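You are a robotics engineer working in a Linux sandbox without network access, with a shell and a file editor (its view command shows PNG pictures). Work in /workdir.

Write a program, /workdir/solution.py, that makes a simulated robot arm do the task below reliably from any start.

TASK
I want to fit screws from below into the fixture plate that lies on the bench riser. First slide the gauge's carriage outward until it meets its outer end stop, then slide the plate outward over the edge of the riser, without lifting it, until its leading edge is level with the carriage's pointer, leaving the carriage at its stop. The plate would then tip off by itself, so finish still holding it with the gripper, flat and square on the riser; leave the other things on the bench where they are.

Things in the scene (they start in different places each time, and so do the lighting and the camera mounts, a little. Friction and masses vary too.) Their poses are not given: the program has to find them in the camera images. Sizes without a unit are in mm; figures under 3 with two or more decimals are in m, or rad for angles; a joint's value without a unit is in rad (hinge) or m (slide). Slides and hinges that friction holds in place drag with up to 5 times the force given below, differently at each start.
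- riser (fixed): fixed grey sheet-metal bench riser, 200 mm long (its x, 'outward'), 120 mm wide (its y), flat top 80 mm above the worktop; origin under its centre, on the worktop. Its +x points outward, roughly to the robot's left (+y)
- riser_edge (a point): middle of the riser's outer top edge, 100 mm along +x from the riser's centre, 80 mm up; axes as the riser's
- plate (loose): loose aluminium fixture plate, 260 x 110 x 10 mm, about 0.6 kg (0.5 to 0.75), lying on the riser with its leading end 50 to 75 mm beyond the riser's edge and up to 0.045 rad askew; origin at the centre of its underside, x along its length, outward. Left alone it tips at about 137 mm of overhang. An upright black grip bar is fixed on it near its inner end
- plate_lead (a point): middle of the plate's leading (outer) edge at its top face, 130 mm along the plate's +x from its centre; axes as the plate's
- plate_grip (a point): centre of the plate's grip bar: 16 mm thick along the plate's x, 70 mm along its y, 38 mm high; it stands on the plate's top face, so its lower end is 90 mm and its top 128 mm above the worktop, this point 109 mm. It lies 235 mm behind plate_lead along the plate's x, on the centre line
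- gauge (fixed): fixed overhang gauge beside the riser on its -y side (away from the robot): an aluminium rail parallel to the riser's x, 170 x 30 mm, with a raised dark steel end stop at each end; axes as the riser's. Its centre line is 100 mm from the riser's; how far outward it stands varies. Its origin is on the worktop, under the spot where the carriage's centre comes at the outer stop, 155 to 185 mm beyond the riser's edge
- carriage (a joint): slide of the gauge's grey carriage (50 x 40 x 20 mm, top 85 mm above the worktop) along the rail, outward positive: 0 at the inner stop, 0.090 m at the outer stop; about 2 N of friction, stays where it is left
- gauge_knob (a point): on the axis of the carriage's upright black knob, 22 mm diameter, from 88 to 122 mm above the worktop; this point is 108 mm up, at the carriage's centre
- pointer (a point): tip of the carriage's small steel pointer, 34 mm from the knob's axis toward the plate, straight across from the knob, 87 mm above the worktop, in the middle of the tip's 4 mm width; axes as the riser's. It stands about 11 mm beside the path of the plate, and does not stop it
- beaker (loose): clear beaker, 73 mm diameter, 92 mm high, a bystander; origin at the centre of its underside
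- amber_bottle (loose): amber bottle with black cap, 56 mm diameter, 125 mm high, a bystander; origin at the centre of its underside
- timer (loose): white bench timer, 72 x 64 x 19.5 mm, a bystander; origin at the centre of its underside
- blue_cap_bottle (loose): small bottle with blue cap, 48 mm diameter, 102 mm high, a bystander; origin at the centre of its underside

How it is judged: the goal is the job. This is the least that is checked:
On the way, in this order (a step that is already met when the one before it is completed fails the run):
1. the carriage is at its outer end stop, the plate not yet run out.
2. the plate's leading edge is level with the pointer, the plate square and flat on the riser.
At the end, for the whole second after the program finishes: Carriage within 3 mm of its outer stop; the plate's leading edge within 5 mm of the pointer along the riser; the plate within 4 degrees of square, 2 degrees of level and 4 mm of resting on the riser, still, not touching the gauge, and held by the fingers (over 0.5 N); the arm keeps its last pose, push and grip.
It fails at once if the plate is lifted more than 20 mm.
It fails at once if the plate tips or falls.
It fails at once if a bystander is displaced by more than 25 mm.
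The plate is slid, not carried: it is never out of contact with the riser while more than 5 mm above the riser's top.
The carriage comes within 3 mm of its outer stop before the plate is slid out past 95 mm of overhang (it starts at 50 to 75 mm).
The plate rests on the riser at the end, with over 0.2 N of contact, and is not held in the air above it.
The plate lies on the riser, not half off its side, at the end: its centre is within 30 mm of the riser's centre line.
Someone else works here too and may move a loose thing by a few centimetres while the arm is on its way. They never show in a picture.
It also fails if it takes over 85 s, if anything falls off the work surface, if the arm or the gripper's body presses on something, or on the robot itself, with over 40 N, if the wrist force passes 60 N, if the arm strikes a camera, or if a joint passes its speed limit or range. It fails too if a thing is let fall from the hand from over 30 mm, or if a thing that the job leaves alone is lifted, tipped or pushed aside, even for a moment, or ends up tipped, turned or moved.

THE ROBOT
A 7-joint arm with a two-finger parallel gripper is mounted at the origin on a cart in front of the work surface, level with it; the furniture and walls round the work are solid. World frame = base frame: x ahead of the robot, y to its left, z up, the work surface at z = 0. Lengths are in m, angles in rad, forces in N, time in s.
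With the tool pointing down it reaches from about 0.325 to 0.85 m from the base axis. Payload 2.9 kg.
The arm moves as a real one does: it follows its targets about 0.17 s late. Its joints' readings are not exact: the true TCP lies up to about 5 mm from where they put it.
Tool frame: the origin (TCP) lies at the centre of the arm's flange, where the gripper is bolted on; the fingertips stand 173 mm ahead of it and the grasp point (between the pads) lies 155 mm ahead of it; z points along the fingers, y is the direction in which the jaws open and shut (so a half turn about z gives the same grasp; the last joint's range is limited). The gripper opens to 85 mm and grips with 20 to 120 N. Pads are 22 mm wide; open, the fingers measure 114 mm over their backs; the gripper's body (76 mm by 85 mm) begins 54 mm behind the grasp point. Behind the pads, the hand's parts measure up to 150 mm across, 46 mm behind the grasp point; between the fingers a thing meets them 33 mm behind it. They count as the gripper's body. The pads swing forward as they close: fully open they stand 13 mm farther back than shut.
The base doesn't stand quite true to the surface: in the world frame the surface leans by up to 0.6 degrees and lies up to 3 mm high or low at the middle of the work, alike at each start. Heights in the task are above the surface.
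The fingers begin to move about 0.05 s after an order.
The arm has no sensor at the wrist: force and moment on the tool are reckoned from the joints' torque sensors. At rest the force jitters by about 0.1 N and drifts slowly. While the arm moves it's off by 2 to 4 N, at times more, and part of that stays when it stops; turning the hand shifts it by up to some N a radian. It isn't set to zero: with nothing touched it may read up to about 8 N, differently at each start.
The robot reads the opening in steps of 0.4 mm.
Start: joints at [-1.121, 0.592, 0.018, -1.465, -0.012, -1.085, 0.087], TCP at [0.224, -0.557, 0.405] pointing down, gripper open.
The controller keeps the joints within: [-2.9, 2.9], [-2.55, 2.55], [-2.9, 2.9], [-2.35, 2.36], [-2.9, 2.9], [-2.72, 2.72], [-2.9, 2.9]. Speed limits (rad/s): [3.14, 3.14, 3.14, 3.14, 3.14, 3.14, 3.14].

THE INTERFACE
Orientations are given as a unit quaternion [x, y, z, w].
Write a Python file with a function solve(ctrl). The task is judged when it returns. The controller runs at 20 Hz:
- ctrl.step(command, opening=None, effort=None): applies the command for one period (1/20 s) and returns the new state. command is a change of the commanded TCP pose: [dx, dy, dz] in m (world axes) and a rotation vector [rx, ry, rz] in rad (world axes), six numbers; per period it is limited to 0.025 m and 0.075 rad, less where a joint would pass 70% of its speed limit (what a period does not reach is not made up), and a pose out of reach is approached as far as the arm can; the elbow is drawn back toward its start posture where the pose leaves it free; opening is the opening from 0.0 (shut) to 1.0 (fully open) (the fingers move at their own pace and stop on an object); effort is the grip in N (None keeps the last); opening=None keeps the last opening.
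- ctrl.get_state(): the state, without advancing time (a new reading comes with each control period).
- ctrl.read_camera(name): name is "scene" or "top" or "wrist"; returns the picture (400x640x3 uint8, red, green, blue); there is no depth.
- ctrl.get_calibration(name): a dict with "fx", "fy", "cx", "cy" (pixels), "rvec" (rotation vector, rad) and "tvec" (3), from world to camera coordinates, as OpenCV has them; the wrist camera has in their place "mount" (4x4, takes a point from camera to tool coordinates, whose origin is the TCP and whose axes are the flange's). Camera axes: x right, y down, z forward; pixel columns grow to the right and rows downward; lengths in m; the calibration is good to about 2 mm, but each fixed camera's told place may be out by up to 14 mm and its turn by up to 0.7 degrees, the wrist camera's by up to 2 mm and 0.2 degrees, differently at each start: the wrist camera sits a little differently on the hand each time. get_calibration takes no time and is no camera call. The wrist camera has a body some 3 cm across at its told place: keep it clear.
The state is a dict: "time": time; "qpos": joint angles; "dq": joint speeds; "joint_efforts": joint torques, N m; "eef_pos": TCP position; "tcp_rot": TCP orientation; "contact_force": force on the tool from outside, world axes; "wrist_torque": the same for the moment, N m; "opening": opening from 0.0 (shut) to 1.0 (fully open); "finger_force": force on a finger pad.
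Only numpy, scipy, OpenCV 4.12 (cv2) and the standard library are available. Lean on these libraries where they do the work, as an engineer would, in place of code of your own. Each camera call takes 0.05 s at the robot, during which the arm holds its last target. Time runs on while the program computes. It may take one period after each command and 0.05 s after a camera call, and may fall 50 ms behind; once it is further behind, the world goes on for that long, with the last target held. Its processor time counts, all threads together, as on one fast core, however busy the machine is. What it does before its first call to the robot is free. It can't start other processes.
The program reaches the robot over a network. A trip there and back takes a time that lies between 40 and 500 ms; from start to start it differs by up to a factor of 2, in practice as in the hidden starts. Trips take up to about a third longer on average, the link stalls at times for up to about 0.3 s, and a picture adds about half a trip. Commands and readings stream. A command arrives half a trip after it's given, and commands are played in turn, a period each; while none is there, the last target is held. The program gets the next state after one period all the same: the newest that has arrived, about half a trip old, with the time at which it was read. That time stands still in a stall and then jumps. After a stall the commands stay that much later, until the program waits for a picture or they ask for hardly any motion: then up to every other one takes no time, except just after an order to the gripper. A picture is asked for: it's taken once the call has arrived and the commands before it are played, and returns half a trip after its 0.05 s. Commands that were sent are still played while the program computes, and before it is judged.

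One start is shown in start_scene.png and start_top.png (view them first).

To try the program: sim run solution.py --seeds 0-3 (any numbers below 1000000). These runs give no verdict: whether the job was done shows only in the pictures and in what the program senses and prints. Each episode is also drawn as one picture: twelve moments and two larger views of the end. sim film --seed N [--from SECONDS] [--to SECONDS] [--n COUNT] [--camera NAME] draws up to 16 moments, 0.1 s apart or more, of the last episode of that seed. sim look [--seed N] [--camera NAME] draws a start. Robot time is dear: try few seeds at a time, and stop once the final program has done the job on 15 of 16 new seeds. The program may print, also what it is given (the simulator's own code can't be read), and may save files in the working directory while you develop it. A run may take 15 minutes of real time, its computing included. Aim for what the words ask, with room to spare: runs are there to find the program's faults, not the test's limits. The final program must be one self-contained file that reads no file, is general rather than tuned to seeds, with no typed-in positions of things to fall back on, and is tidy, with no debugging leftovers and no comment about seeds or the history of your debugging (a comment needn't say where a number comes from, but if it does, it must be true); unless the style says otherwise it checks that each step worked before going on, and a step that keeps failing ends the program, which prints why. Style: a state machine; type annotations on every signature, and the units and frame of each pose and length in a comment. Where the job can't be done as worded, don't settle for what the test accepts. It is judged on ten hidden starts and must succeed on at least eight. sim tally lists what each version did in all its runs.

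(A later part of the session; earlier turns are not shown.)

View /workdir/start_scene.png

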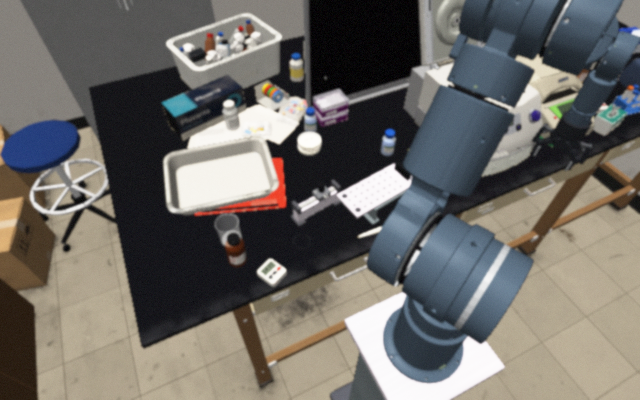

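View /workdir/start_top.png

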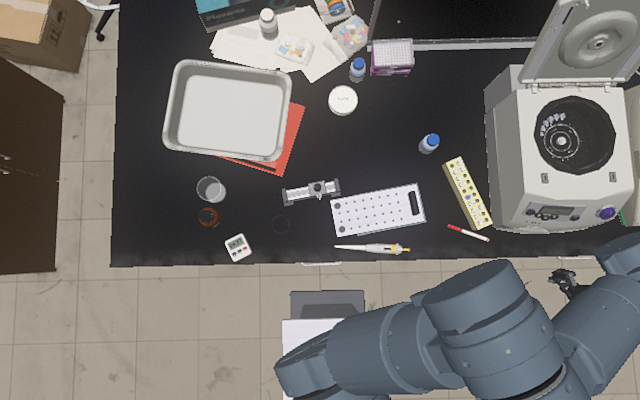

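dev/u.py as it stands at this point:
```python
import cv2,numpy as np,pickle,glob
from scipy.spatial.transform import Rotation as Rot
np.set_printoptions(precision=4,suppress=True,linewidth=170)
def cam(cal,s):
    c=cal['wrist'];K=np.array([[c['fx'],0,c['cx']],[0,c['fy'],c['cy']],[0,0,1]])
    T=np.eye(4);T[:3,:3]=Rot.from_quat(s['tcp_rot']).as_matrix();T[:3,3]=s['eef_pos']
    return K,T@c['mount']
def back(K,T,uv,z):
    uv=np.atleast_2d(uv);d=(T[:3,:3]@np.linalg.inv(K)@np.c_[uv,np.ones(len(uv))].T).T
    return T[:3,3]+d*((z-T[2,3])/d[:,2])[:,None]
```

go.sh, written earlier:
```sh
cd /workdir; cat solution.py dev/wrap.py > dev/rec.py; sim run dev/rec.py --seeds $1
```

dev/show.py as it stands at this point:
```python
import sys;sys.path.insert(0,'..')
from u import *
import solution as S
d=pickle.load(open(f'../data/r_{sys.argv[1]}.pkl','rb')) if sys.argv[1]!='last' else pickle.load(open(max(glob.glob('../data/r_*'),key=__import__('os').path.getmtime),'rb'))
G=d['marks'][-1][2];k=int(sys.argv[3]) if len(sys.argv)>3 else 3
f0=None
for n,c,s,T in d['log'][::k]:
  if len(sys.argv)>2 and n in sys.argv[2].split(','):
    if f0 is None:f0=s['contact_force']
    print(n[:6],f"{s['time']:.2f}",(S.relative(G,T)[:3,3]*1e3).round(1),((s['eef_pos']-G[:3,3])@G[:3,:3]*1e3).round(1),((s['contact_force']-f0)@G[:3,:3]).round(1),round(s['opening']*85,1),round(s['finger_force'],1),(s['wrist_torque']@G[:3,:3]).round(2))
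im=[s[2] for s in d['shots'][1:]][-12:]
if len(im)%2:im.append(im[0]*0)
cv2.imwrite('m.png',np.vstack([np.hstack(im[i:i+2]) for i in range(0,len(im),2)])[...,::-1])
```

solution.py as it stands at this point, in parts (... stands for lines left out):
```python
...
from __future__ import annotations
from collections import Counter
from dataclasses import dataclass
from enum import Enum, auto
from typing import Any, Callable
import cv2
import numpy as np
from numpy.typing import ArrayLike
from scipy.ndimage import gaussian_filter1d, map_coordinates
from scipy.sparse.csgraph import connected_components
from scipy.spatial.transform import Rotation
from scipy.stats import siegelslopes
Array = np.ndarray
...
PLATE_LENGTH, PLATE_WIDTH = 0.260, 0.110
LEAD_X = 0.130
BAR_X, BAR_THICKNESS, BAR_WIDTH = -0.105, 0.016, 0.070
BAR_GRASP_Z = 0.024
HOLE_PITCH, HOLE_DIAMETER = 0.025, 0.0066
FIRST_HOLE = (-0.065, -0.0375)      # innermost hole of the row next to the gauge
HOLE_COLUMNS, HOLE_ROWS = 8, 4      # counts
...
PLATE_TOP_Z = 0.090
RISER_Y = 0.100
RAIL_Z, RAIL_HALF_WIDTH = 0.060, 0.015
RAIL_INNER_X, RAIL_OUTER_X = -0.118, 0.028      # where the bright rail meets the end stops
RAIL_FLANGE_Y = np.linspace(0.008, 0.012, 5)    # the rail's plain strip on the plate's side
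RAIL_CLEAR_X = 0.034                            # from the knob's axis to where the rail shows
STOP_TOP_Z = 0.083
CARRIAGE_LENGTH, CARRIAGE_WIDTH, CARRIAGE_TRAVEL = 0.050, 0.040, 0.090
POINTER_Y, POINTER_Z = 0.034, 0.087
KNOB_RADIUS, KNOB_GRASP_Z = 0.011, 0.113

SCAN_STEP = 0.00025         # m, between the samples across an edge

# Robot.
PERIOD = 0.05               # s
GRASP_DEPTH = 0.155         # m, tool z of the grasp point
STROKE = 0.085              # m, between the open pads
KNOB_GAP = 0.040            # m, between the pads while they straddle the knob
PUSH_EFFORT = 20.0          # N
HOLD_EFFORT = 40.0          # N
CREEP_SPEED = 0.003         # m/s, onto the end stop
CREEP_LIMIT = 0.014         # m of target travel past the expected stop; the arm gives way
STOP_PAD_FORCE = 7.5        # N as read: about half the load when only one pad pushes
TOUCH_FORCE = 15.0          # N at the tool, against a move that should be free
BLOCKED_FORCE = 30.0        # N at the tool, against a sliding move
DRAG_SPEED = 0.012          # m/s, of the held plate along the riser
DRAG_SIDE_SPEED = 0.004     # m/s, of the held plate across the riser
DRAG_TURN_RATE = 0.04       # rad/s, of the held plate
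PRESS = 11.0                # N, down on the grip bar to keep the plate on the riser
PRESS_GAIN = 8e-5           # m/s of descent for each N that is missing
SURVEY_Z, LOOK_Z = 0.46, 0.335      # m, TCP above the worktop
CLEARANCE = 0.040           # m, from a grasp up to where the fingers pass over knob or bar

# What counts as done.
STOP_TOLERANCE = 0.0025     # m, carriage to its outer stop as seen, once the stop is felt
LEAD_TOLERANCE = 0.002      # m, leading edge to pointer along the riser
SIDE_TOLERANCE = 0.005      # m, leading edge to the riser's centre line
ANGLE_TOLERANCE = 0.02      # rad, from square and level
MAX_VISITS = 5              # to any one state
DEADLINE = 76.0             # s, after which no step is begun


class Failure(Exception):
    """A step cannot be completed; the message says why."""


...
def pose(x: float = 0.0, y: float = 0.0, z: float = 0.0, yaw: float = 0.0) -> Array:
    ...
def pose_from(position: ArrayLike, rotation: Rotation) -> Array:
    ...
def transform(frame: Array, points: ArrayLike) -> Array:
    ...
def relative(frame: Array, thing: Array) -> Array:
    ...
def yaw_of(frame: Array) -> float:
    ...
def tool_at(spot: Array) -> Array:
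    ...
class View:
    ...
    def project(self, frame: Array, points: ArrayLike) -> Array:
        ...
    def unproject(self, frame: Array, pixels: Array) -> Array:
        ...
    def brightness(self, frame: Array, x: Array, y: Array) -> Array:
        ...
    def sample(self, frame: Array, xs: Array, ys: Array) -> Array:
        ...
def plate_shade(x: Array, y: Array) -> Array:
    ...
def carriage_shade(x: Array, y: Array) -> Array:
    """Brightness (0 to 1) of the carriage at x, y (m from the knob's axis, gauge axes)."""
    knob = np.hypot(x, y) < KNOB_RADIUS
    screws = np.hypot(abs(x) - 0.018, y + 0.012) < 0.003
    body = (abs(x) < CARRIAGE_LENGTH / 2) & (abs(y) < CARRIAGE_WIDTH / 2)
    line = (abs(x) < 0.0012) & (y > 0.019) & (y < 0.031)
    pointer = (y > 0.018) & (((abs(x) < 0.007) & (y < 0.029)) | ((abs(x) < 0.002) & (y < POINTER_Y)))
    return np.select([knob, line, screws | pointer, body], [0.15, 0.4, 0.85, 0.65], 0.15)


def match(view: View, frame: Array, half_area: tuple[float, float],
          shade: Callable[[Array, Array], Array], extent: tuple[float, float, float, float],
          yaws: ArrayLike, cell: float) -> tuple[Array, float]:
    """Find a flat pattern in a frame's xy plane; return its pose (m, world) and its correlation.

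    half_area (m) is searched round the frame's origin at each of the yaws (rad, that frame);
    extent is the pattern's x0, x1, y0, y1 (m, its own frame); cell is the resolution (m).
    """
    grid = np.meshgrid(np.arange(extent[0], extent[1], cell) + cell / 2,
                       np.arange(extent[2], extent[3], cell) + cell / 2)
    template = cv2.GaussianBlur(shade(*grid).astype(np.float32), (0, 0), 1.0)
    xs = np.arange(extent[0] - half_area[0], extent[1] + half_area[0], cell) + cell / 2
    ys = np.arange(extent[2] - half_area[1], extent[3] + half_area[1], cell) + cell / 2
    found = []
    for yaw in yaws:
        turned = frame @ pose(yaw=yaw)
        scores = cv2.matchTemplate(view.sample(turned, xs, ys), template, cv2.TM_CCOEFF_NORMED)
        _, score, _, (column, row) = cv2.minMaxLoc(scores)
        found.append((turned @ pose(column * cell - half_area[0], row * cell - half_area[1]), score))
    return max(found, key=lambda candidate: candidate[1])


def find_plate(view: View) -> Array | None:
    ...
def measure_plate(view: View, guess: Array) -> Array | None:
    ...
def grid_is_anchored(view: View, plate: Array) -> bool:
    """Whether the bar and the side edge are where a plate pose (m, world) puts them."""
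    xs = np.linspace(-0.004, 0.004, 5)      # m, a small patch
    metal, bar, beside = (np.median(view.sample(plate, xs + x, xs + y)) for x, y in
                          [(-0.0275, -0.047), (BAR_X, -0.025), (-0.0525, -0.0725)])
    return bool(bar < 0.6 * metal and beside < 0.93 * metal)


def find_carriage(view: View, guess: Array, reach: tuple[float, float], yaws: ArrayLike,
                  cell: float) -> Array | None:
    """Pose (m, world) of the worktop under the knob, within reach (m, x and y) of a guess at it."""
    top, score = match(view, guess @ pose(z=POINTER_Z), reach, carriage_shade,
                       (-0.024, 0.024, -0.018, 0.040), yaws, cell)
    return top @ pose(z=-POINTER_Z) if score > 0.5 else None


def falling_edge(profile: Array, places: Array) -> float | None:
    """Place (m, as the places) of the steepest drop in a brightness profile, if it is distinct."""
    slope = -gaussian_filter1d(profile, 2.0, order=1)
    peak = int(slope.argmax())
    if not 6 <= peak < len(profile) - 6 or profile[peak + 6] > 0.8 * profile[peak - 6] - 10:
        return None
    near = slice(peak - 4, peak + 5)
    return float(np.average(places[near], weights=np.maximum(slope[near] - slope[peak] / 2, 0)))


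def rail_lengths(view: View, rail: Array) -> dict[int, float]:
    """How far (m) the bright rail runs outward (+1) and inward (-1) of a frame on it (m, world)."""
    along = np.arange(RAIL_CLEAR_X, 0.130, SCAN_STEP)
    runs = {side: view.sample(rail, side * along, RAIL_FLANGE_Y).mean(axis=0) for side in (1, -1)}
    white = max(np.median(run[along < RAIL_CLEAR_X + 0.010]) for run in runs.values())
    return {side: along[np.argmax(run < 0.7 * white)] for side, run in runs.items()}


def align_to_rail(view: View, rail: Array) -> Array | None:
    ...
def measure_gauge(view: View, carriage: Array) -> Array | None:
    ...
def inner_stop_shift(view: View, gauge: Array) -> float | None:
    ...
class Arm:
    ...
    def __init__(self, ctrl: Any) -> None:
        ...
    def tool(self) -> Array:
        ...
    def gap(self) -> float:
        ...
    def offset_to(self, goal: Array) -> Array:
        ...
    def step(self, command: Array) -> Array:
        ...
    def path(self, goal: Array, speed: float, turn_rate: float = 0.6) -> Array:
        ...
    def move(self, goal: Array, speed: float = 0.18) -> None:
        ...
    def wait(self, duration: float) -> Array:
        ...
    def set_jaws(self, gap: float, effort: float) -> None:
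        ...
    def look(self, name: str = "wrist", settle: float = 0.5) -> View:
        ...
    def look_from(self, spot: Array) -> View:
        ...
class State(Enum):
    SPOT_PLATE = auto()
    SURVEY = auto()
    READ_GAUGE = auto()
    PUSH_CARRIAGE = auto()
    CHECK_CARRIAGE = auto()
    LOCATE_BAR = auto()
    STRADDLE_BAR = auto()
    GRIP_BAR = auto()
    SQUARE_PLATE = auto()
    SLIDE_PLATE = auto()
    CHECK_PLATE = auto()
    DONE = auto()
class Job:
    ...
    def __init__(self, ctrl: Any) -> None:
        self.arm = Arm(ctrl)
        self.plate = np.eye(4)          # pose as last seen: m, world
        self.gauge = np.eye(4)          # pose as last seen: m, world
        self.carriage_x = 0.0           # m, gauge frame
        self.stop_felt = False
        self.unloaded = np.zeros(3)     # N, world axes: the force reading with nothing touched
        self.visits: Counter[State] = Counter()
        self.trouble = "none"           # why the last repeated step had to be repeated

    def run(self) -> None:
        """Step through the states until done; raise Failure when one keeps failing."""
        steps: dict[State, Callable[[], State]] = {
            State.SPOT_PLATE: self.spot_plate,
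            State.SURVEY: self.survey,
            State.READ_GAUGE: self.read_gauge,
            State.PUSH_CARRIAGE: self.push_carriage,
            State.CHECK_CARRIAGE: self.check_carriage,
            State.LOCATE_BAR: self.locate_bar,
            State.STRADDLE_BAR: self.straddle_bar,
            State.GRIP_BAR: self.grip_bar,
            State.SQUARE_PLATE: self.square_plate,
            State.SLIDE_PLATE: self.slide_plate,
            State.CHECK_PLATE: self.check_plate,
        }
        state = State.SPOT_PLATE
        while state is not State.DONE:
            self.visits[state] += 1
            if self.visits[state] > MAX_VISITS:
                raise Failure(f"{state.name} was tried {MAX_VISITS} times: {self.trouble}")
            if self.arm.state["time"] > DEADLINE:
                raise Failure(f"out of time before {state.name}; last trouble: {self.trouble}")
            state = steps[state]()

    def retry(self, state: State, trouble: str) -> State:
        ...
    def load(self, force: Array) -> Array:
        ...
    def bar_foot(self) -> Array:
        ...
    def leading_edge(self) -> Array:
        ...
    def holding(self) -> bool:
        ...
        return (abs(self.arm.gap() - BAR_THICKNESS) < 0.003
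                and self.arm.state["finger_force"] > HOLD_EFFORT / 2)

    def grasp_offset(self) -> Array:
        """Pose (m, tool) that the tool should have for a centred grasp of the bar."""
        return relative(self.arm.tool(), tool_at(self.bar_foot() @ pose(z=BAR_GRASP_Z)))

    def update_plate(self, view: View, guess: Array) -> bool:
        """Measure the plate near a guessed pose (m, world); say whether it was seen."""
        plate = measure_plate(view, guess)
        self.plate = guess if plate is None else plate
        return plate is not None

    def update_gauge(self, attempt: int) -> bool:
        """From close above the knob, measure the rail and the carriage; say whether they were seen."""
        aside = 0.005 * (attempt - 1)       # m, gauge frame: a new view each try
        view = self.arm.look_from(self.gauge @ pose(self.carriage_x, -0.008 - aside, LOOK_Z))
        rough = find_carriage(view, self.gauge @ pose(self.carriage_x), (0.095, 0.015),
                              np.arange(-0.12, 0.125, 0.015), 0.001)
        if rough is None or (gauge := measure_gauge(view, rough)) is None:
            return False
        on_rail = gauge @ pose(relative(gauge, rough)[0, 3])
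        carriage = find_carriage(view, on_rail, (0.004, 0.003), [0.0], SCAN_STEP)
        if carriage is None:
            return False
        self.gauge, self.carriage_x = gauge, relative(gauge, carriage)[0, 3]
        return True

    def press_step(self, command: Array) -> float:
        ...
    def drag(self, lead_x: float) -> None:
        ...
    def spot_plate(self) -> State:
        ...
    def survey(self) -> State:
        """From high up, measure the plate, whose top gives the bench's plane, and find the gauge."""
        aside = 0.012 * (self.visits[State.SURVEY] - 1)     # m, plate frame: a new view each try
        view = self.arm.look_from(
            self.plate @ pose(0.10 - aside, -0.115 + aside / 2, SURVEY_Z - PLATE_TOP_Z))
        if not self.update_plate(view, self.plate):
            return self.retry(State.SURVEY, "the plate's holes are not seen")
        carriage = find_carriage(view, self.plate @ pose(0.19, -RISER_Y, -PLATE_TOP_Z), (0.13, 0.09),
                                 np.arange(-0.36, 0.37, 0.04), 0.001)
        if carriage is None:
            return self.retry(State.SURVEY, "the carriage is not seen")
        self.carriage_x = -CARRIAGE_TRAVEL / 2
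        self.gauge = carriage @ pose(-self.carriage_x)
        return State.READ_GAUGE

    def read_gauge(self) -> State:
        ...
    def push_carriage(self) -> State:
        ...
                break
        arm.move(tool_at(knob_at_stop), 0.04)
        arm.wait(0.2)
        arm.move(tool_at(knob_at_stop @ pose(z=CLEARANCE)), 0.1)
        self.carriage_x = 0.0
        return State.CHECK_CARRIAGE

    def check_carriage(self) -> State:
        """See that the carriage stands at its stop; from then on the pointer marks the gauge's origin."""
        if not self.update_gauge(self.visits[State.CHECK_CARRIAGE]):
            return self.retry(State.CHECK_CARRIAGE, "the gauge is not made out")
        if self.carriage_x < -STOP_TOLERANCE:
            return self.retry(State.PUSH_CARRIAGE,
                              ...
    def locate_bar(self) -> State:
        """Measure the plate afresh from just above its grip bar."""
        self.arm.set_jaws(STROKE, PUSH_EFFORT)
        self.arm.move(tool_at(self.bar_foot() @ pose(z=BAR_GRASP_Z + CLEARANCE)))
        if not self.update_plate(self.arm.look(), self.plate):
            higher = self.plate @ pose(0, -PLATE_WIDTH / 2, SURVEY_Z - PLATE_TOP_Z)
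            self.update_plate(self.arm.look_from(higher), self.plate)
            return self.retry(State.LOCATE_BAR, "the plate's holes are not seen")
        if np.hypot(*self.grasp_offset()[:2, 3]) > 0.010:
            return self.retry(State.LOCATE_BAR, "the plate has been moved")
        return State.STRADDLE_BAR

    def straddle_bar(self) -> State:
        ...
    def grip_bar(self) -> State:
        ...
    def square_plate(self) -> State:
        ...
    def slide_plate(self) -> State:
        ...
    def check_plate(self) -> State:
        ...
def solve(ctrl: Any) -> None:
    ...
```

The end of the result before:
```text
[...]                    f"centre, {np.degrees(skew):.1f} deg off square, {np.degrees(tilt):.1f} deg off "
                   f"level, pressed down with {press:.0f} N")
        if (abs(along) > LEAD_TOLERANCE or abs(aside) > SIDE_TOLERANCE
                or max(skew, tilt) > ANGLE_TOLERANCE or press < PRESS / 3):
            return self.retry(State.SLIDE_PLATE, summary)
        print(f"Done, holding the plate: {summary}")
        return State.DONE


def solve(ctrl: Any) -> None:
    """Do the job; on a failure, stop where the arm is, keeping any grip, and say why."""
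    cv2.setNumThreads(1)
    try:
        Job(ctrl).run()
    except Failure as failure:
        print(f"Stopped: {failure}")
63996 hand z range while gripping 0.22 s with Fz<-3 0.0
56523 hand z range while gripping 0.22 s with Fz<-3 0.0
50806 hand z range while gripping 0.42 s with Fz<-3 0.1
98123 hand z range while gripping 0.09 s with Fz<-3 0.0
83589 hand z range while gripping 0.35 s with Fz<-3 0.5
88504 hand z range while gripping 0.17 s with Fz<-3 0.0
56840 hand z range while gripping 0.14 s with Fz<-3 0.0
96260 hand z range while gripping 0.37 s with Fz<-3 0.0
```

```bash
cd /workdir; python3 - <<'E'
import re
s=open('solution.py').read()
def between(a,b,new):
    global s
    i=s.index(a);j=s.index(b,i);s=s[:i]+new+s[j:]
def rep(a,b):
    global s
    assert a in s,a
    s=s.replace(a,b)
between("    def update_plate","    def update_gauge",'''    def update_plate(self, view: View) -> bool:
        """Measure the plate anew in a picture; say whether it was seen."""
        plate = measure_plate(view, self.plate)
        if plate is not None:
            self.plate = plate
        return plate is not None

''')
s,n=re.subn(r"(self\.update_plate\(.*), self\.plate\)",r"\1)",s);print(n)
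rep("DEADLINE = 76.0             # s, after which no step is begun","DEADLINE = 80.0             # s, after which no step is begun and sliding stops")
rep("self.plate = np.eye(4)          # pose as last seen: m, world","self.plate = np.eye(4)          # pose as last seen or slid to: m, world")
rep("SURVEY_Z - PLATE_TOP_Z)\n            self.update","SURVEY_Z - PLATE_TOP_Z)     # m, world\n            self.update")
rep("        rest","        rest") if False else None
open('solution.py','w').write(s)
E
grep -n "update_plate" solution.py; sed -n 308,396p solution.py; sim run solution.py --seeds 100-103
```

```text
7
474:    def update_plate(self, view: View) -> bool:
542:        if not self.update_plate(view):
595:        if not self.update_plate(self.arm.look()):
597:            self.update_plate(self.arm.look_from(higher))
610:        if not self.update_plate(arm.look()):
627:        seen = self.update_plate(arm.look(settle=0.2))
640:        self.update_plate(self.arm.look(settle=PERIOD))
652:        if not self.update_plate(view):
    if not -0.004 < to_go < CARRIAGE_TRAVEL + 0.004:
        return None
    return rail @ pose(to_go, z=-RAIL_Z)


def inner_stop_shift(view: View, gauge: Array) -> float | None:
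    """How far outward (m) of where a gauge pose (m, world) has it the inner stop is seen.

    For views from over the grip bar, where the stop's top edge stands against the bright rail.
    """
    shifts = np.arange(0.007, -0.007, -SCAN_STEP)
    rows = view.sample(gauge @ pose(RAIL_INNER_X, z=STOP_TOP_Z), shifts, RAIL_FLANGE_Y)
    return falling_edge(rows.mean(axis=0), shifts) if rows.min() > 0 else None


# ---------------------------------------------------------------- motion

class Arm:
    """The robot, with a record of the pose it has been commanded to."""

    def __init__(self, ctrl: Any) -> None:
        self.ctrl = ctrl
        self.state = ctrl.get_state()
        self.mount = np.asarray(ctrl.get_calibration("wrist")["mount"])     # camera pose: m, tool
        self.target = self.tool()       # commanded tool pose: m, world

    def tool(self) -> Array:
        """Measured tool pose (m, world)."""
        return pose_from(self.state["eef_pos"], Rotation.from_quat(self.state["tcp_rot"]))

    def gap(self) -> float:
        """Measured distance between the pads (m)."""
        return self.state["opening"] * STROKE

    def offset_to(self, goal: Array) -> Array:
        """Shift (m) and rotation vector (rad), world axes, from the target to a goal (m, world)."""
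        turn = Rotation.from_matrix(goal[:3, :3] @ self.target[:3, :3].T)
        return np.r_[goal[:3, 3] - self.target[:3, 3], turn.as_rotvec()]

    def step(self, command: Array) -> Array:
        """Move the target for one period (m, rad, world axes); return the force (N, world axes)."""
        self.state = self.ctrl.step(command)
        turned = Rotation.from_rotvec(command[3:]) * Rotation.from_matrix(self.target[:3, :3])
        self.target = pose_from(self.target[:3, 3] + command[:3], turned)
        return np.asarray(self.state["contact_force"])

    def path(self, goal: Array, speed: float, turn_rate: float = 0.6) -> Array:
        """Commands for a smooth, straight move to a goal (m, world) at mean m/s and rad/s."""
        offset = self.offset_to(goal)
        duration = max(np.linalg.norm(offset[:3]) / speed, np.linalg.norm(offset[3:]) / turn_rate)
        phase = np.linspace(0, np.pi, int((duration + 0.4) / PERIOD) + 1)
        return np.outer(np.diff(-np.cos(phase) / 2), offset)

    def move(self, goal: Array, speed: float = 0.18) -> None:
        """Move through free space to a tool pose (m, world) at a mean speed (m/s)."""
        for command in self.path(goal, speed):
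            self.step(command)

    def wait(self, duration: float) -> Array:
        """Hold the target for a duration (s); return the force at its end (N, world axes)."""
        forces = [self.step(np.zeros(6)) for _ in range(round(duration / PERIOD))]
        return np.mean(forces[-4:], axis=0)

    def set_jaws(self, gap: float, effort: float) -> None:
        """Order a distance between the pads (m) and a grip (N)."""
        self.state = self.ctrl.step(np.zeros(6), gap / STROKE, effort)

    def look(self, name: str = "wrist", settle: float = 0.5) -> View:
        """Come to rest for a time (s) and take a picture, which also brings the readings up to date."""
        self.wait(settle)
        image = np.ascontiguousarray(self.ctrl.read_camera(name).min(axis=2))
        self.state = self.ctrl.get_state()
        lens = self.ctrl.get_calibration(name)
        matrix = np.array([[lens["fx"], 0, lens["cx"]], [0, lens["fy"], lens["cy"]], [0, 0, 1]])
        if name == "wrist":
            return View(image, matrix, self.tool() @ self.mount)
        return View(image, matrix, np.linalg.inv(pose_from(lens["tvec"], Rotation.from_rotvec(lens["rvec"]))))

    def look_from(self, spot: Array) -> View:
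        """Take a picture with the wrist camera over a spot (m, world) and the TCP at its height."""
        self.move(tool_at(spot @ pose(z=-GRASP_DEPTH)) @ pose(-self.mount[0, 3], -self.mount[1, 3]))
        return self.look()


# ---------------------------------------------------------------- the job

class State(Enum):
    SPOT_PLATE = auto()
    SURVEY = auto()
seed 100: ran (25.67 s, 0.23 s of it while the program computed)
  peaks (forces smoothed over 0.04 s; joint_speed as a share of its limit): {'wrist_N': 17.29, 'joint_speed': 0.14}
  printed:
    Back to CHECK_CARRIAGE: the gauge is not made out
    Back to CHECK_CARRIAGE: the gauge is not made out
    Back to CHECK_CARRIAGE: the gauge is not made out
    Back to CHECK_CARRIAGE: the gauge is not made out
    Back to CHECK_CARRIAGE: the gauge is not made out
    Stopped: CHECK_CARRIAGE was tried 5 times: the gauge is not made out
seed 101: ran (47.14 s, 0.25 s of it while the program computed)
  peaks (forces smoothed over 0.04 s; joint_speed as a share of its limit): {'wrist_N': 37.26, 'joint_speed': 0.14}
  printed:
    Back to SLIDE_PLATE: leading edge -2.9 mm from the pointer, -2.0 mm off centre, 0.2 deg off square, 0.1 deg off level, pressed down with 11 N
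    Done, holding the plate: leading edge +0.5 mm from the pointer, -1.0 mm off centre, 0.0 deg off square, 0.1 deg off level, pressed down with 10 N
seed 102: ran (45.76 s, 0.22 s of it while the program computed)
  peaks (forces smoothed over 0.04 s; joint_speed as a share of its limit): {'wrist_N': 29.41, 'joint_speed': 0.14}
  printed:
    Done, holding the plate: leading edge -2.0 mm from the pointer, -4.6 mm off centre, 0.2 deg off square, 0.1 deg off level, pressed down with 9 N
seed 103: ran (48.22 s, 0.23 s of it while the program computed)
  peaks (forces smoothed over 0.04 s; joint_speed as a share of its limit): {'wrist_N': 37.65, 'joint_speed': 0.15}
  printed:
    Back to SLIDE_PLATE: leading edge -3.4 mm from the pointer, +0.9 mm off centre, 0.2 deg off square, 0.2 deg off level, pressed down with 10 N
    Done, holding the plate: leading edge -0.0 mm from the pointer, +0.5 mm off centre, 0.0 deg off square, 0.2 deg off level, pressed down with 12 N
seed 100 drawn, picture: /workdir/pics/film_27_100.png
seed 101 drawn, picture: /workdir/pics/film_27_101.png
seed 102 drawn, picture: /workdir/pics/film_27_102.png
seed 103 drawn, picture: /workdir/pics/film_27_103.png
4 run
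```

```bash
cd /workdir; bash dev/go.sh 100; cd dev; python3 show.py last
```

View /workdir/dev/m.png

```text
seed 100: ran (26.79 s, 0.19 s of it while the program computed)
  peaks (forces smoothed over 0.04 s; joint_speed as a share of its limit): {'wrist_N': 17.36, 'joint_speed': 0.14}
  printed:
      8.4 read_gauge     car -62.0 lead [-117.2   96.8   90. ] mrad [  0.    0.  -19.3] F [-0.3 -7.  -2.4] gap 84.9 ff 0
    Back to CHECK_CARRIAGE: the gauge is not made out
    Back to CHECK_CARRIAGE: the gauge is not made out
    Back to CHECK_CARRIAGE: the gauge is not made out
    Back to CHECK_CARRIAGE: the gauge is not made out
    Back to CHECK_CARRIAGE: the gauge is not made out
    Stopped: CHECK_CARRIAGE was tried 5 times: the gauge is not made out
    after [ 0.   1.  -1.8] Fz in drag [0.0, 0.0]
    tag 43026 [0.92, 0.86, 0.91, 0.9, 'car-62.0', 0.67, 'car0.0', 0.68, 'car0.0', 0.68, 'car0.0', 0.69, 'car0.0', 0.69, 'car0.0']
seed 100 drawn, picture: /workdir/pics/film_28_100.png
1 run
```

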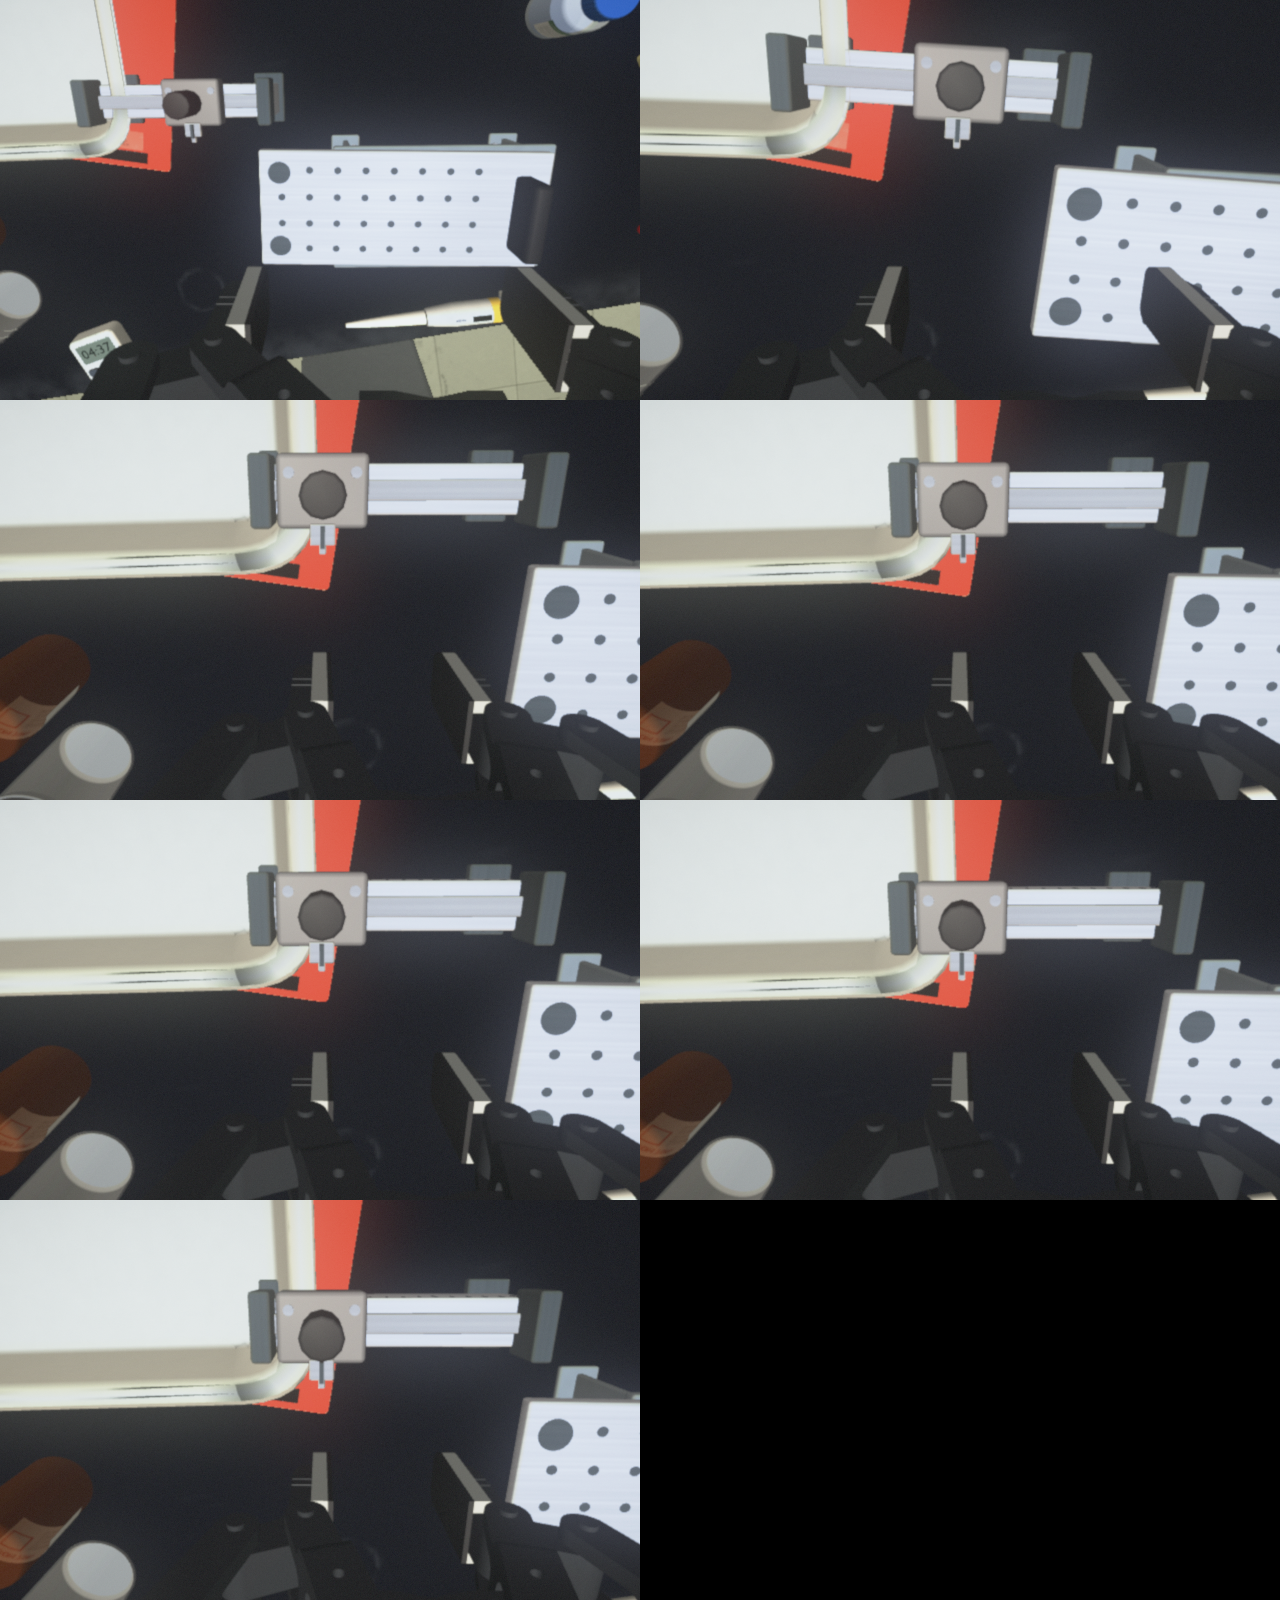

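```bash
cd /workdir; python3 - <<'E'
s=open('solution.py').read()
def between(a,b,new):
    global s
    i=s.index(a);j=s.index(b,i);s=s[:i]+new+s[j:]
def rep(a,b):
    global s
    assert a in s,a
    s=s.replace(a,b)
rep('''of the carriage at x, y (m from the knob's axis, gauge axes)."""''','''of the carriage at x, y (m from the knob's axis, gauge axes); NaN off it."""''')
rep('''[0.15, 0.4, 0.85, 0.65], 0.15)
''','''[0.15, 0.4, 0.85, 0.65], np.nan)


def carriage_outline_shade(x: Array, y: Array) -> Array:
    """Brightness (0 to 1) of the carriage on the dark worktop; x, y as for carriage_shade."""
    return np.nan_to_num(carriage_shade(x, y), nan=0.15)
''')
rep('''cell is the resolution (m).
''','''cell is the resolution (m).
    Where the shade is NaN the picture is ignored.
''')
rep('''    template = cv2.GaussianBlur(shade(*grid).astype(np.float32), (0, 0), 1.0)
''','''    template = cv2.GaussianBlur(shade(*grid).astype(np.float32), (3, 3), 1.0)
    mask = np.isfinite(template).astype(np.uint8)
    template = np.nan_to_num(template)
''')
rep('''        scores = cv2.matchTemplate(view.sample(turned, xs, ys), template, cv2.TM_CCOEFF_NORMED)
''','''        scores = cv2.matchTemplate(view.sample(turned, xs, ys), template, cv2.TM_CCOEFF_NORMED,
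                                   mask=None if mask.all() else mask)
        scores[~(abs(scores) <= 1)] = 0     # undefined where the picture is blank
''')
between("def find_carriage","def falling_edge",'''def find_carriage(view: View, plate: Array) -> Array | None:
    """Rough pose (m, world) of the worktop under the knob, beside and beyond the plate (m, world)."""
    beside = plate @ pose(0.19, -RISER_Y, POINTER_Z - PLATE_TOP_Z)
    top, score = match(view, beside, (0.13, 0.09), carriage_outline_shade, CARRIAGE_EXTENT,
                       np.arange(-0.36, 0.37, 0.04), 0.001)
    return top @ pose(z=-POINTER_Z) if score > 0.5 else None


def measure_carriage(view: View, guess: Array, reach: tuple[float, float], cell: float) -> Array | None:
    """Shift a guessed pose (m, world) of the worktop under the knob to where the carriage is seen.

    reach (m, along the guess's x and y) is searched at a resolution of cell (m).
    """
    top, score = match(view, guess @ pose(z=POINTER_Z), reach, carriage_shade, CARRIAGE_EXTENT,
                       [0.0], cell)
    return top @ pose(z=-POINTER_Z) if score > 0.6 else None


''')
between("def rail_lengths","def inner_stop_shift",'''def align_to_rail(view: View, rail: Array) -> tuple[Array, int]:
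    """Turn and shift a frame under the carriage (m, world) onto the rail's centre line.

    Also returns how many points of the rail's edge on the plate's side bear the result out.
    """
    along = np.arange(RAIL_CLEAR_X, -RAIL_INNER_X, 0.002)       # m, x of the given frame
    along = np.r_[-along, along]
    across = RAIL_HALF_WIDTH + np.arange(-0.006, 0.006, SCAN_STEP)      # m, its y
    edge = np.array([(x, y) for x, profile in zip(along, view.sample(rail, along, across).T)
                     if (y := falling_edge(profile, across)) is not None])
    if len(edge) < 2:
        return rail, 0
    slope, offset = siegelslopes(edge[:, 1], edge[:, 0])
    support = np.count_nonzero(abs(edge[:, 0] * slope + offset - edge[:, 1]) < 0.0004)
    return rail @ pose(y=offset - RAIL_HALF_WIDTH, yaw=np.arctan(slope)), support


def travel_to_stop(view: View, rail: Array) -> float | None:
    """How far (m) the carriage is from its outer stop, given a frame on the rail under it (m, world)."""
    xs = np.arange(-0.130, 0.130, 0.0005)       # m, x of the given frame, as are the ends
    shade = view.sample(rail, xs, RAIL_FLANGE_Y).mean(axis=0)

    def fit(travel: float) -> float:
        """Brightness between the rail's ends plus the drop at them, for a travel (m) to the stop."""
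        ends = travel + np.array([RAIL_INNER_X, RAIL_OUTER_X])
        between = shade[(xs > ends[0]) & (xs < ends[1]) & (abs(xs) > RAIL_CLEAR_X)]
        ends = ends[abs(ends) > RAIL_CLEAR_X]
        away = 0.0015 * np.sign(ends)
        drops = np.interp(ends - away, xs, shade) - np.interp(ends + away, xs, shade)
        return between.mean() + drops.mean()

    travel = max(np.arange(-0.003, CARRIAGE_TRAVEL + 0.0035, 0.0005), key=fit)
    far_end = RAIL_OUTER_X if travel > CARRIAGE_TRAVEL / 2 else RAIL_INNER_X    # m, gauge frame
    near = travel + far_end + np.sign(far_end) * np.arange(-0.005, 0.005, SCAN_STEP)
    end = falling_edge(view.sample(rail, near, RAIL_FLANGE_Y).mean(axis=0), near)
    return None if end is None else end - far_end


def measure_gauge(view: View, carriage: Array) -> Array | None:
    """Gauge pose (m, world) from the bright rail on either side of the carriage (m, world)."""
    tries = [align_to_rail(view, carriage @ pose(z=RAIL_Z, yaw=yaw))
             for yaw in np.linspace(-0.24, 0.24, 13)]
    rail, support = align_to_rail(view, max(tries, key=lambda found: found[1])[0])
    if support < 15 or (travel := travel_to_stop(view, rail)) is None:
        return None
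    return rail @ pose(travel, z=-RAIL_Z)


''')
rep("POINTER_Y, POINTER_Z =","CARRIAGE_EXTENT = (-0.024, 0.024, -0.018, 0.040)    # x0, x1, y0, y1 of its pattern, about the knob\nPOINTER_Y, POINTER_Z =")
between("        rough = find_carriage(","        if rough is None","        rough = measure_carriage(view, self.gauge @ pose(self.carriage_x), (0.095, 0.015), 0.001)\n")
rep("find_carriage(view, on_rail, (0.004, 0.003), [0.0], SCAN_STEP)","measure_carriage(view, on_rail, (0.004, 0.003), SCAN_STEP)")
rep("pose(relative(gauge, rough)[0, 3])\n","pose(relative(gauge, rough)[0, 3])     # m, world\n")
between("        carriage = find_carriage(view, self.plate @","        if carriage is None:\n            return self.retry","        carriage = find_carriage(view, self.plate)\n")
rep(", speed: float, turn_rate: float = 0.6)",", speed: float)")
rep("at mean m/s and rad/s.","at a mean speed (m/s).")
rep("/ turn_rate)","/ TURN_RATE)")
rep("STROKE = ","TURN_RATE = 0.6             # rad/s, mean, in free space\nSTROKE = ")
rep("SIDE_TOLERANCE = 0.005","SIDE_TOLERANCE = 0.004")
rep('''        return View(image, matrix, np.linalg.inv(pose_from(lens["tvec"], Rotation.from_rotvec(lens["rvec"]))))''','''        world = pose_from(lens["tvec"], Rotation.from_rotvec(lens["rvec"]))     # m, camera frame
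        return View(image, matrix, np.linalg.inv(world))''')
open('solution.py','w').write(s)
E
cat > dev/replay.py <<'E'
import sys;sys.path.insert(0,'..')
from u import *
import solution as S,time
om=S.match;sc=[]
def m(*a):
    r=om(*a);sc.append(round(r[1],2));return r
S.match=m
for f in sorted(glob.glob('../data/r_*')):
  d=pickle.load(open(f,'rb'));out=[]
  V=lambda s:S.View(np.ascontiguousarray(s[2].min(2)),*cam(d['cal'],s[3]))
  c=d['cal']['top'];sc.clear()
  p=S.find_plate(S.View(d['shots'][0][2].min(2),np.array([[c['fx'],0,c['cx']],[0,c['fy'],c['cy']],[0,0,1]]),np.linalg.inv(S.pose_from(c['tvec'],Rot.from_rotvec(c['rvec'])))))
  v=V(d['shots'][1]);c0=S.find_carriage(v,S.measure_plate(v,p));print(f[8:],sc,(S.relative(d['shots'][2][5]@S.pose(d['shots'][2][6]),c0)[:2,3]*1e3).round(1))
  N=('read_gauge','check_carriage')
  for s,mk in zip([s for s in d['shots'] if s[0] in N],[m for m in d['marks'] if m[0] in N]):
    v=V(s);res=[];sc.clear();t=time.time()
    for dy in (0,.13,-.13):
      r=S.measure_carriage(v,s[5]@S.pose(s[6],yaw=dy),(.095,.015),.001);g=None if r is None else S.measure_gauge(v,r)
      if g is None:res.append(None);continue
      c=S.measure_carriage(v,g@S.pose(S.relative(g,r)[0,3]),(.004,.003),S.SCAN_STEP);D=S.relative(mk[2],g)
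      res.append('%.1f (%.1f %.1f %.0f)'%(S.relative(g,c)[0,3]*1e3,*D[:2,3]*1e3,S.yaw_of(D)*1e3))
    print('    ',s[0][:5],res,min(sc),round((time.time()-t)/3,2))
E
cd dev; python3 replay.py
```

```text
r_43026.pkl [0.92, 0.85] [-0.  0.]
Traceback (most recent call last):
  File "/workdir/dev/replay.py", line 21, in <module>
    res.append('%.1f (%.1f %.1f %.0f)'%(S.relative(g,c)[0,3]*1e3,*D[:2,3]*1e3,S.yaw_of(D)*1e3))
                                        ~~~~~~~~~~^^^^^
  File "/workdir/dev/../solution.py", line 107, in relative
    return np.linalg.inv(frame) @ thing
           ~~~~~~~~~~~~~~~~~~~~~^~~~~~~
ValueError: matmul: Input operand 1 does not have enough dimensions (has 0, gufunc core with signature (n?,k),(k,m?)->(n?,m?) requires 1)
```

```bash
cd /workdir/dev; sed -i 's/;D=S.relative(mk\[2\],g)/;D=S.relative(mk[2],g)\n      if c is None:res.append(("nofine",(S.relative(mk[2],r)[:2,3]*1e3).round(1)));continue/; s/res,min(sc),/res,sc[:2],/' replay.py; python3 replay.py; sed -n '/^def match/,/^def find_plate/p' ../solution.py
```

```text
r_43026.pkl [0.92, 0.85] [-0.  0.]
     read_ ['-62.0 (0.0 0.0 0)', ('nofine', array([27.4,  9.4])), '-62.0 (0.0 -0.0 0)'] [0.78, 0.78] 0.07
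     check ['0.8 (-2.3 2.5 9)', '0.9 (-2.3 2.5 10)', '0.9 (-2.3 2.3 8)'] [0.8, 0.78] 0.07
     check ['0.9 (-2.9 2.2 7)', '0.8 (-2.9 2.2 8)', '0.9 (-2.9 2.2 7)'] [0.79, 0.76] 0.06
     check ['0.9 (-2.2 1.9 5)', '0.8 (-2.2 1.9 5)', '0.7 (-2.2 1.9 5)'] [0.76, 0.74] 0.07
     check ['0.7 (-2.2 1.6 2)', '0.8 (-2.2 1.6 2)', '0.7 (-2.2 1.7 2)'] [0.75, 0.73] 0.07
     check ['0.7 (-2.2 1.4 -2)', '0.8 (-2.2 1.4 -2)', '0.7 (-2.2 1.4 -1)'] [0.73, 0.71] 0.06
r_50806.pkl [0.91, 0.85] [-0.  0.]
     read_ ['-51.3 (-0.0 -0.0 0)', '-51.3 (0.0 -0.0 0)', '-51.4 (-0.0 -0.0 0)'] [0.85, 0.82] 0.07
     check ['0.7 (-0.4 0.3 5)', '0.6 (-0.5 0.3 4)', '0.6 (-0.5 0.3 5)'] [0.85, 0.82] 0.07
r_56523.pkl [0.91, 0.9] [0. 0.]
     read_ ['-89.3 (0.0 0.0 -0)', '-89.3 (0.0 -0.0 -0)', '-89.4 (0.0 0.0 0)'] [0.83, 0.8] 0.07
     check ['0.8 (-0.8 -0.0 -1)', '0.8 (-0.8 -0.1 -1)', '0.8 (-0.8 -0.0 -0)'] [0.83, 0.8] 0.07
r_56840.pkl [0.93, 0.93] [ 0. -0.]
     read_ ['-75.1 (0.0 0.0 1)', '-74.9 (0.0 0.0 2)', '-74.9 (0.0 0.0 1)'] [0.87, 0.84] 0.07
r_6120.pkl [0.91, 0.89] [0. 0.]
     read_ ['-70.5 (0.0 0.0 1)', '-70.5 (0.0 -0.1 1)', '-70.7 (0.0 0.0 1)'] [0.81, 0.77] 0.07
     check ['0.6 (-0.6 -0.0 -0)', '0.7 (-0.6 -0.0 -0)', '0.8 (-0.6 0.0 0)'] [0.8, 0.76] 0.06
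r_61319.pkl [0.93, 0.9] [-0.  0.]
     read_ ['-71.7 (0.0 0.0 2)', '-71.9 (0.0 -0.0 1)', '-71.9 (0.0 -0.0 1)'] [0.82, 0.8] 0.06
     check ['0.9 (-0.6 0.1 1)', '1.1 (-0.6 0.9 9)', '0.8 (-0.7 0.1 1)'] [0.83, 0.8] 0.06
r_63996.pkl [0.92, 0.86] [0. 0.]
     read_ ['-89.4 (-0.0 0.0 0)', '-89.4 (-0.0 0.0 0)', '-89.5 (-0.0 0.0 0)'] [0.79, 0.77] 0.06
     check ['0.7 (-0.8 -0.0 -0)', '0.7 (-0.8 0.0 0)', '0.8 (-0.8 0.0 1)'] [0.8, 0.77] 0.05
r_7699.pkl [0.93, 0.87] [0. 0.]
     read_ ['-71.1 (0.0 -0.0 1)', None, '-71.2 (-0.0 -0.0 0)'] [0.75, 0.74] 0.04
     check ['0.9 (-0.9 -0.7 -7)', '0.9 (-0.9 -0.6 -6)', '0.8 (-0.9 -0.6 -6)'] [0.77, 0.73] 0.06
r_83589.pkl [0.92, 0.86] [-0.  0.]
     read_ ['-82.1 (0.0 -0.0 0)', '-82.1 (0.0 -0.0 0)', '-82.0 (0.0 -0.0 0)'] [0.78, 0.78] 0.06
     check ['0.9 (-0.9 0.0 -0)', '0.9 (-0.9 0.0 -0)', '0.9 (-0.9 0.0 -0)'] [0.8, 0.77] 0.06
r_88504.pkl [0.93, 0.88] [0. 0.]
     read_ ['-64.0 (-0.0 -0.0 -0)', '-64.0 (-0.0 -0.1 -1)', '-64.0 (-0.0 -0.1 -1)'] [0.86, 0.82] 0.06
     check ['0.8 (-0.8 0.1 2)', '0.9 (-0.8 0.1 1)', '0.9 (-0.8 0.0 0)'] [0.86, 0.82] 0.05
r_96260.pkl [0.91, 0.9] [-0.  0.]
     read_ ['-70.5 (0.0 -0.0 0)', '-70.5 (0.0 -0.0 1)', '-70.3 (0.0 0.0 0)'] [0.84, 0.82] 0.06
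r_98123.pkl [0.92, 0.89] [0. 0.]
     read_ ['-78.1 (0.0 -0.0 1)', '-78.2 (-0.0 -0.0 1)', '-78.2 (-0.0 -0.0 0)'] [0.77, 0.77] 0.06
     check [None, None, '0.5 (-0.9 -2.1 -19)'] [0.8, 0.69] 0.05
def match(view: View, frame: Array, half_area: tuple[float, float],
          shade: Callable[[Array, Array], Array], extent: tuple[float, float, float, float],
          yaws: ArrayLike, cell: float) -> tuple[Array, float]:
    """Find a flat pattern in a frame's xy plane; return its pose (m, world) and its correlation.

    half_area (m) is searched round the frame's origin at each of the yaws (rad, that frame);
    extent is the pattern's x0, x1, y0, y1 (m, its own frame); cell is the resolution (m).
    Where the shade is NaN the picture is ignored.
    """
    grid = np.meshgrid(np.arange(extent[0], extent[1], cell) + cell / 2,
                       np.arange(extent[2], extent[3], cell) + cell / 2)
    template = cv2.GaussianBlur(shade(*grid).astype(np.float32), (3, 3), 1.0)
    mask = np.isfinite(template).astype(np.uint8)
    template = np.nan_to_num(template)
    xs = np.arange(extent[0] - half_area[0], extent[1] + half_area[0], cell) + cell / 2
    ys = np.arange(extent[2] - half_area[1], extent[3] + half_area[1], cell) + cell / 2
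    found = []
    for yaw in yaws:
        turned = frame @ pose(yaw=yaw)
        scores = cv2.matchTemplate(view.sample(turned, xs, ys), template, cv2.TM_CCOEFF_NORMED,
                                   mask=None if mask.all() else mask)
        scores[~(abs(scores) <= 1)] = 0     # undefined where the picture is blank
        _, score, _, (column, row) = cv2.minMaxLoc(scores)
        found.append((turned @ pose(column * cell - half_area[0], row * cell - half_area[1]), score))
    return max(found, key=lambda candidate: candidate[1])


def find_plate(view: View) -> Array | None:
```

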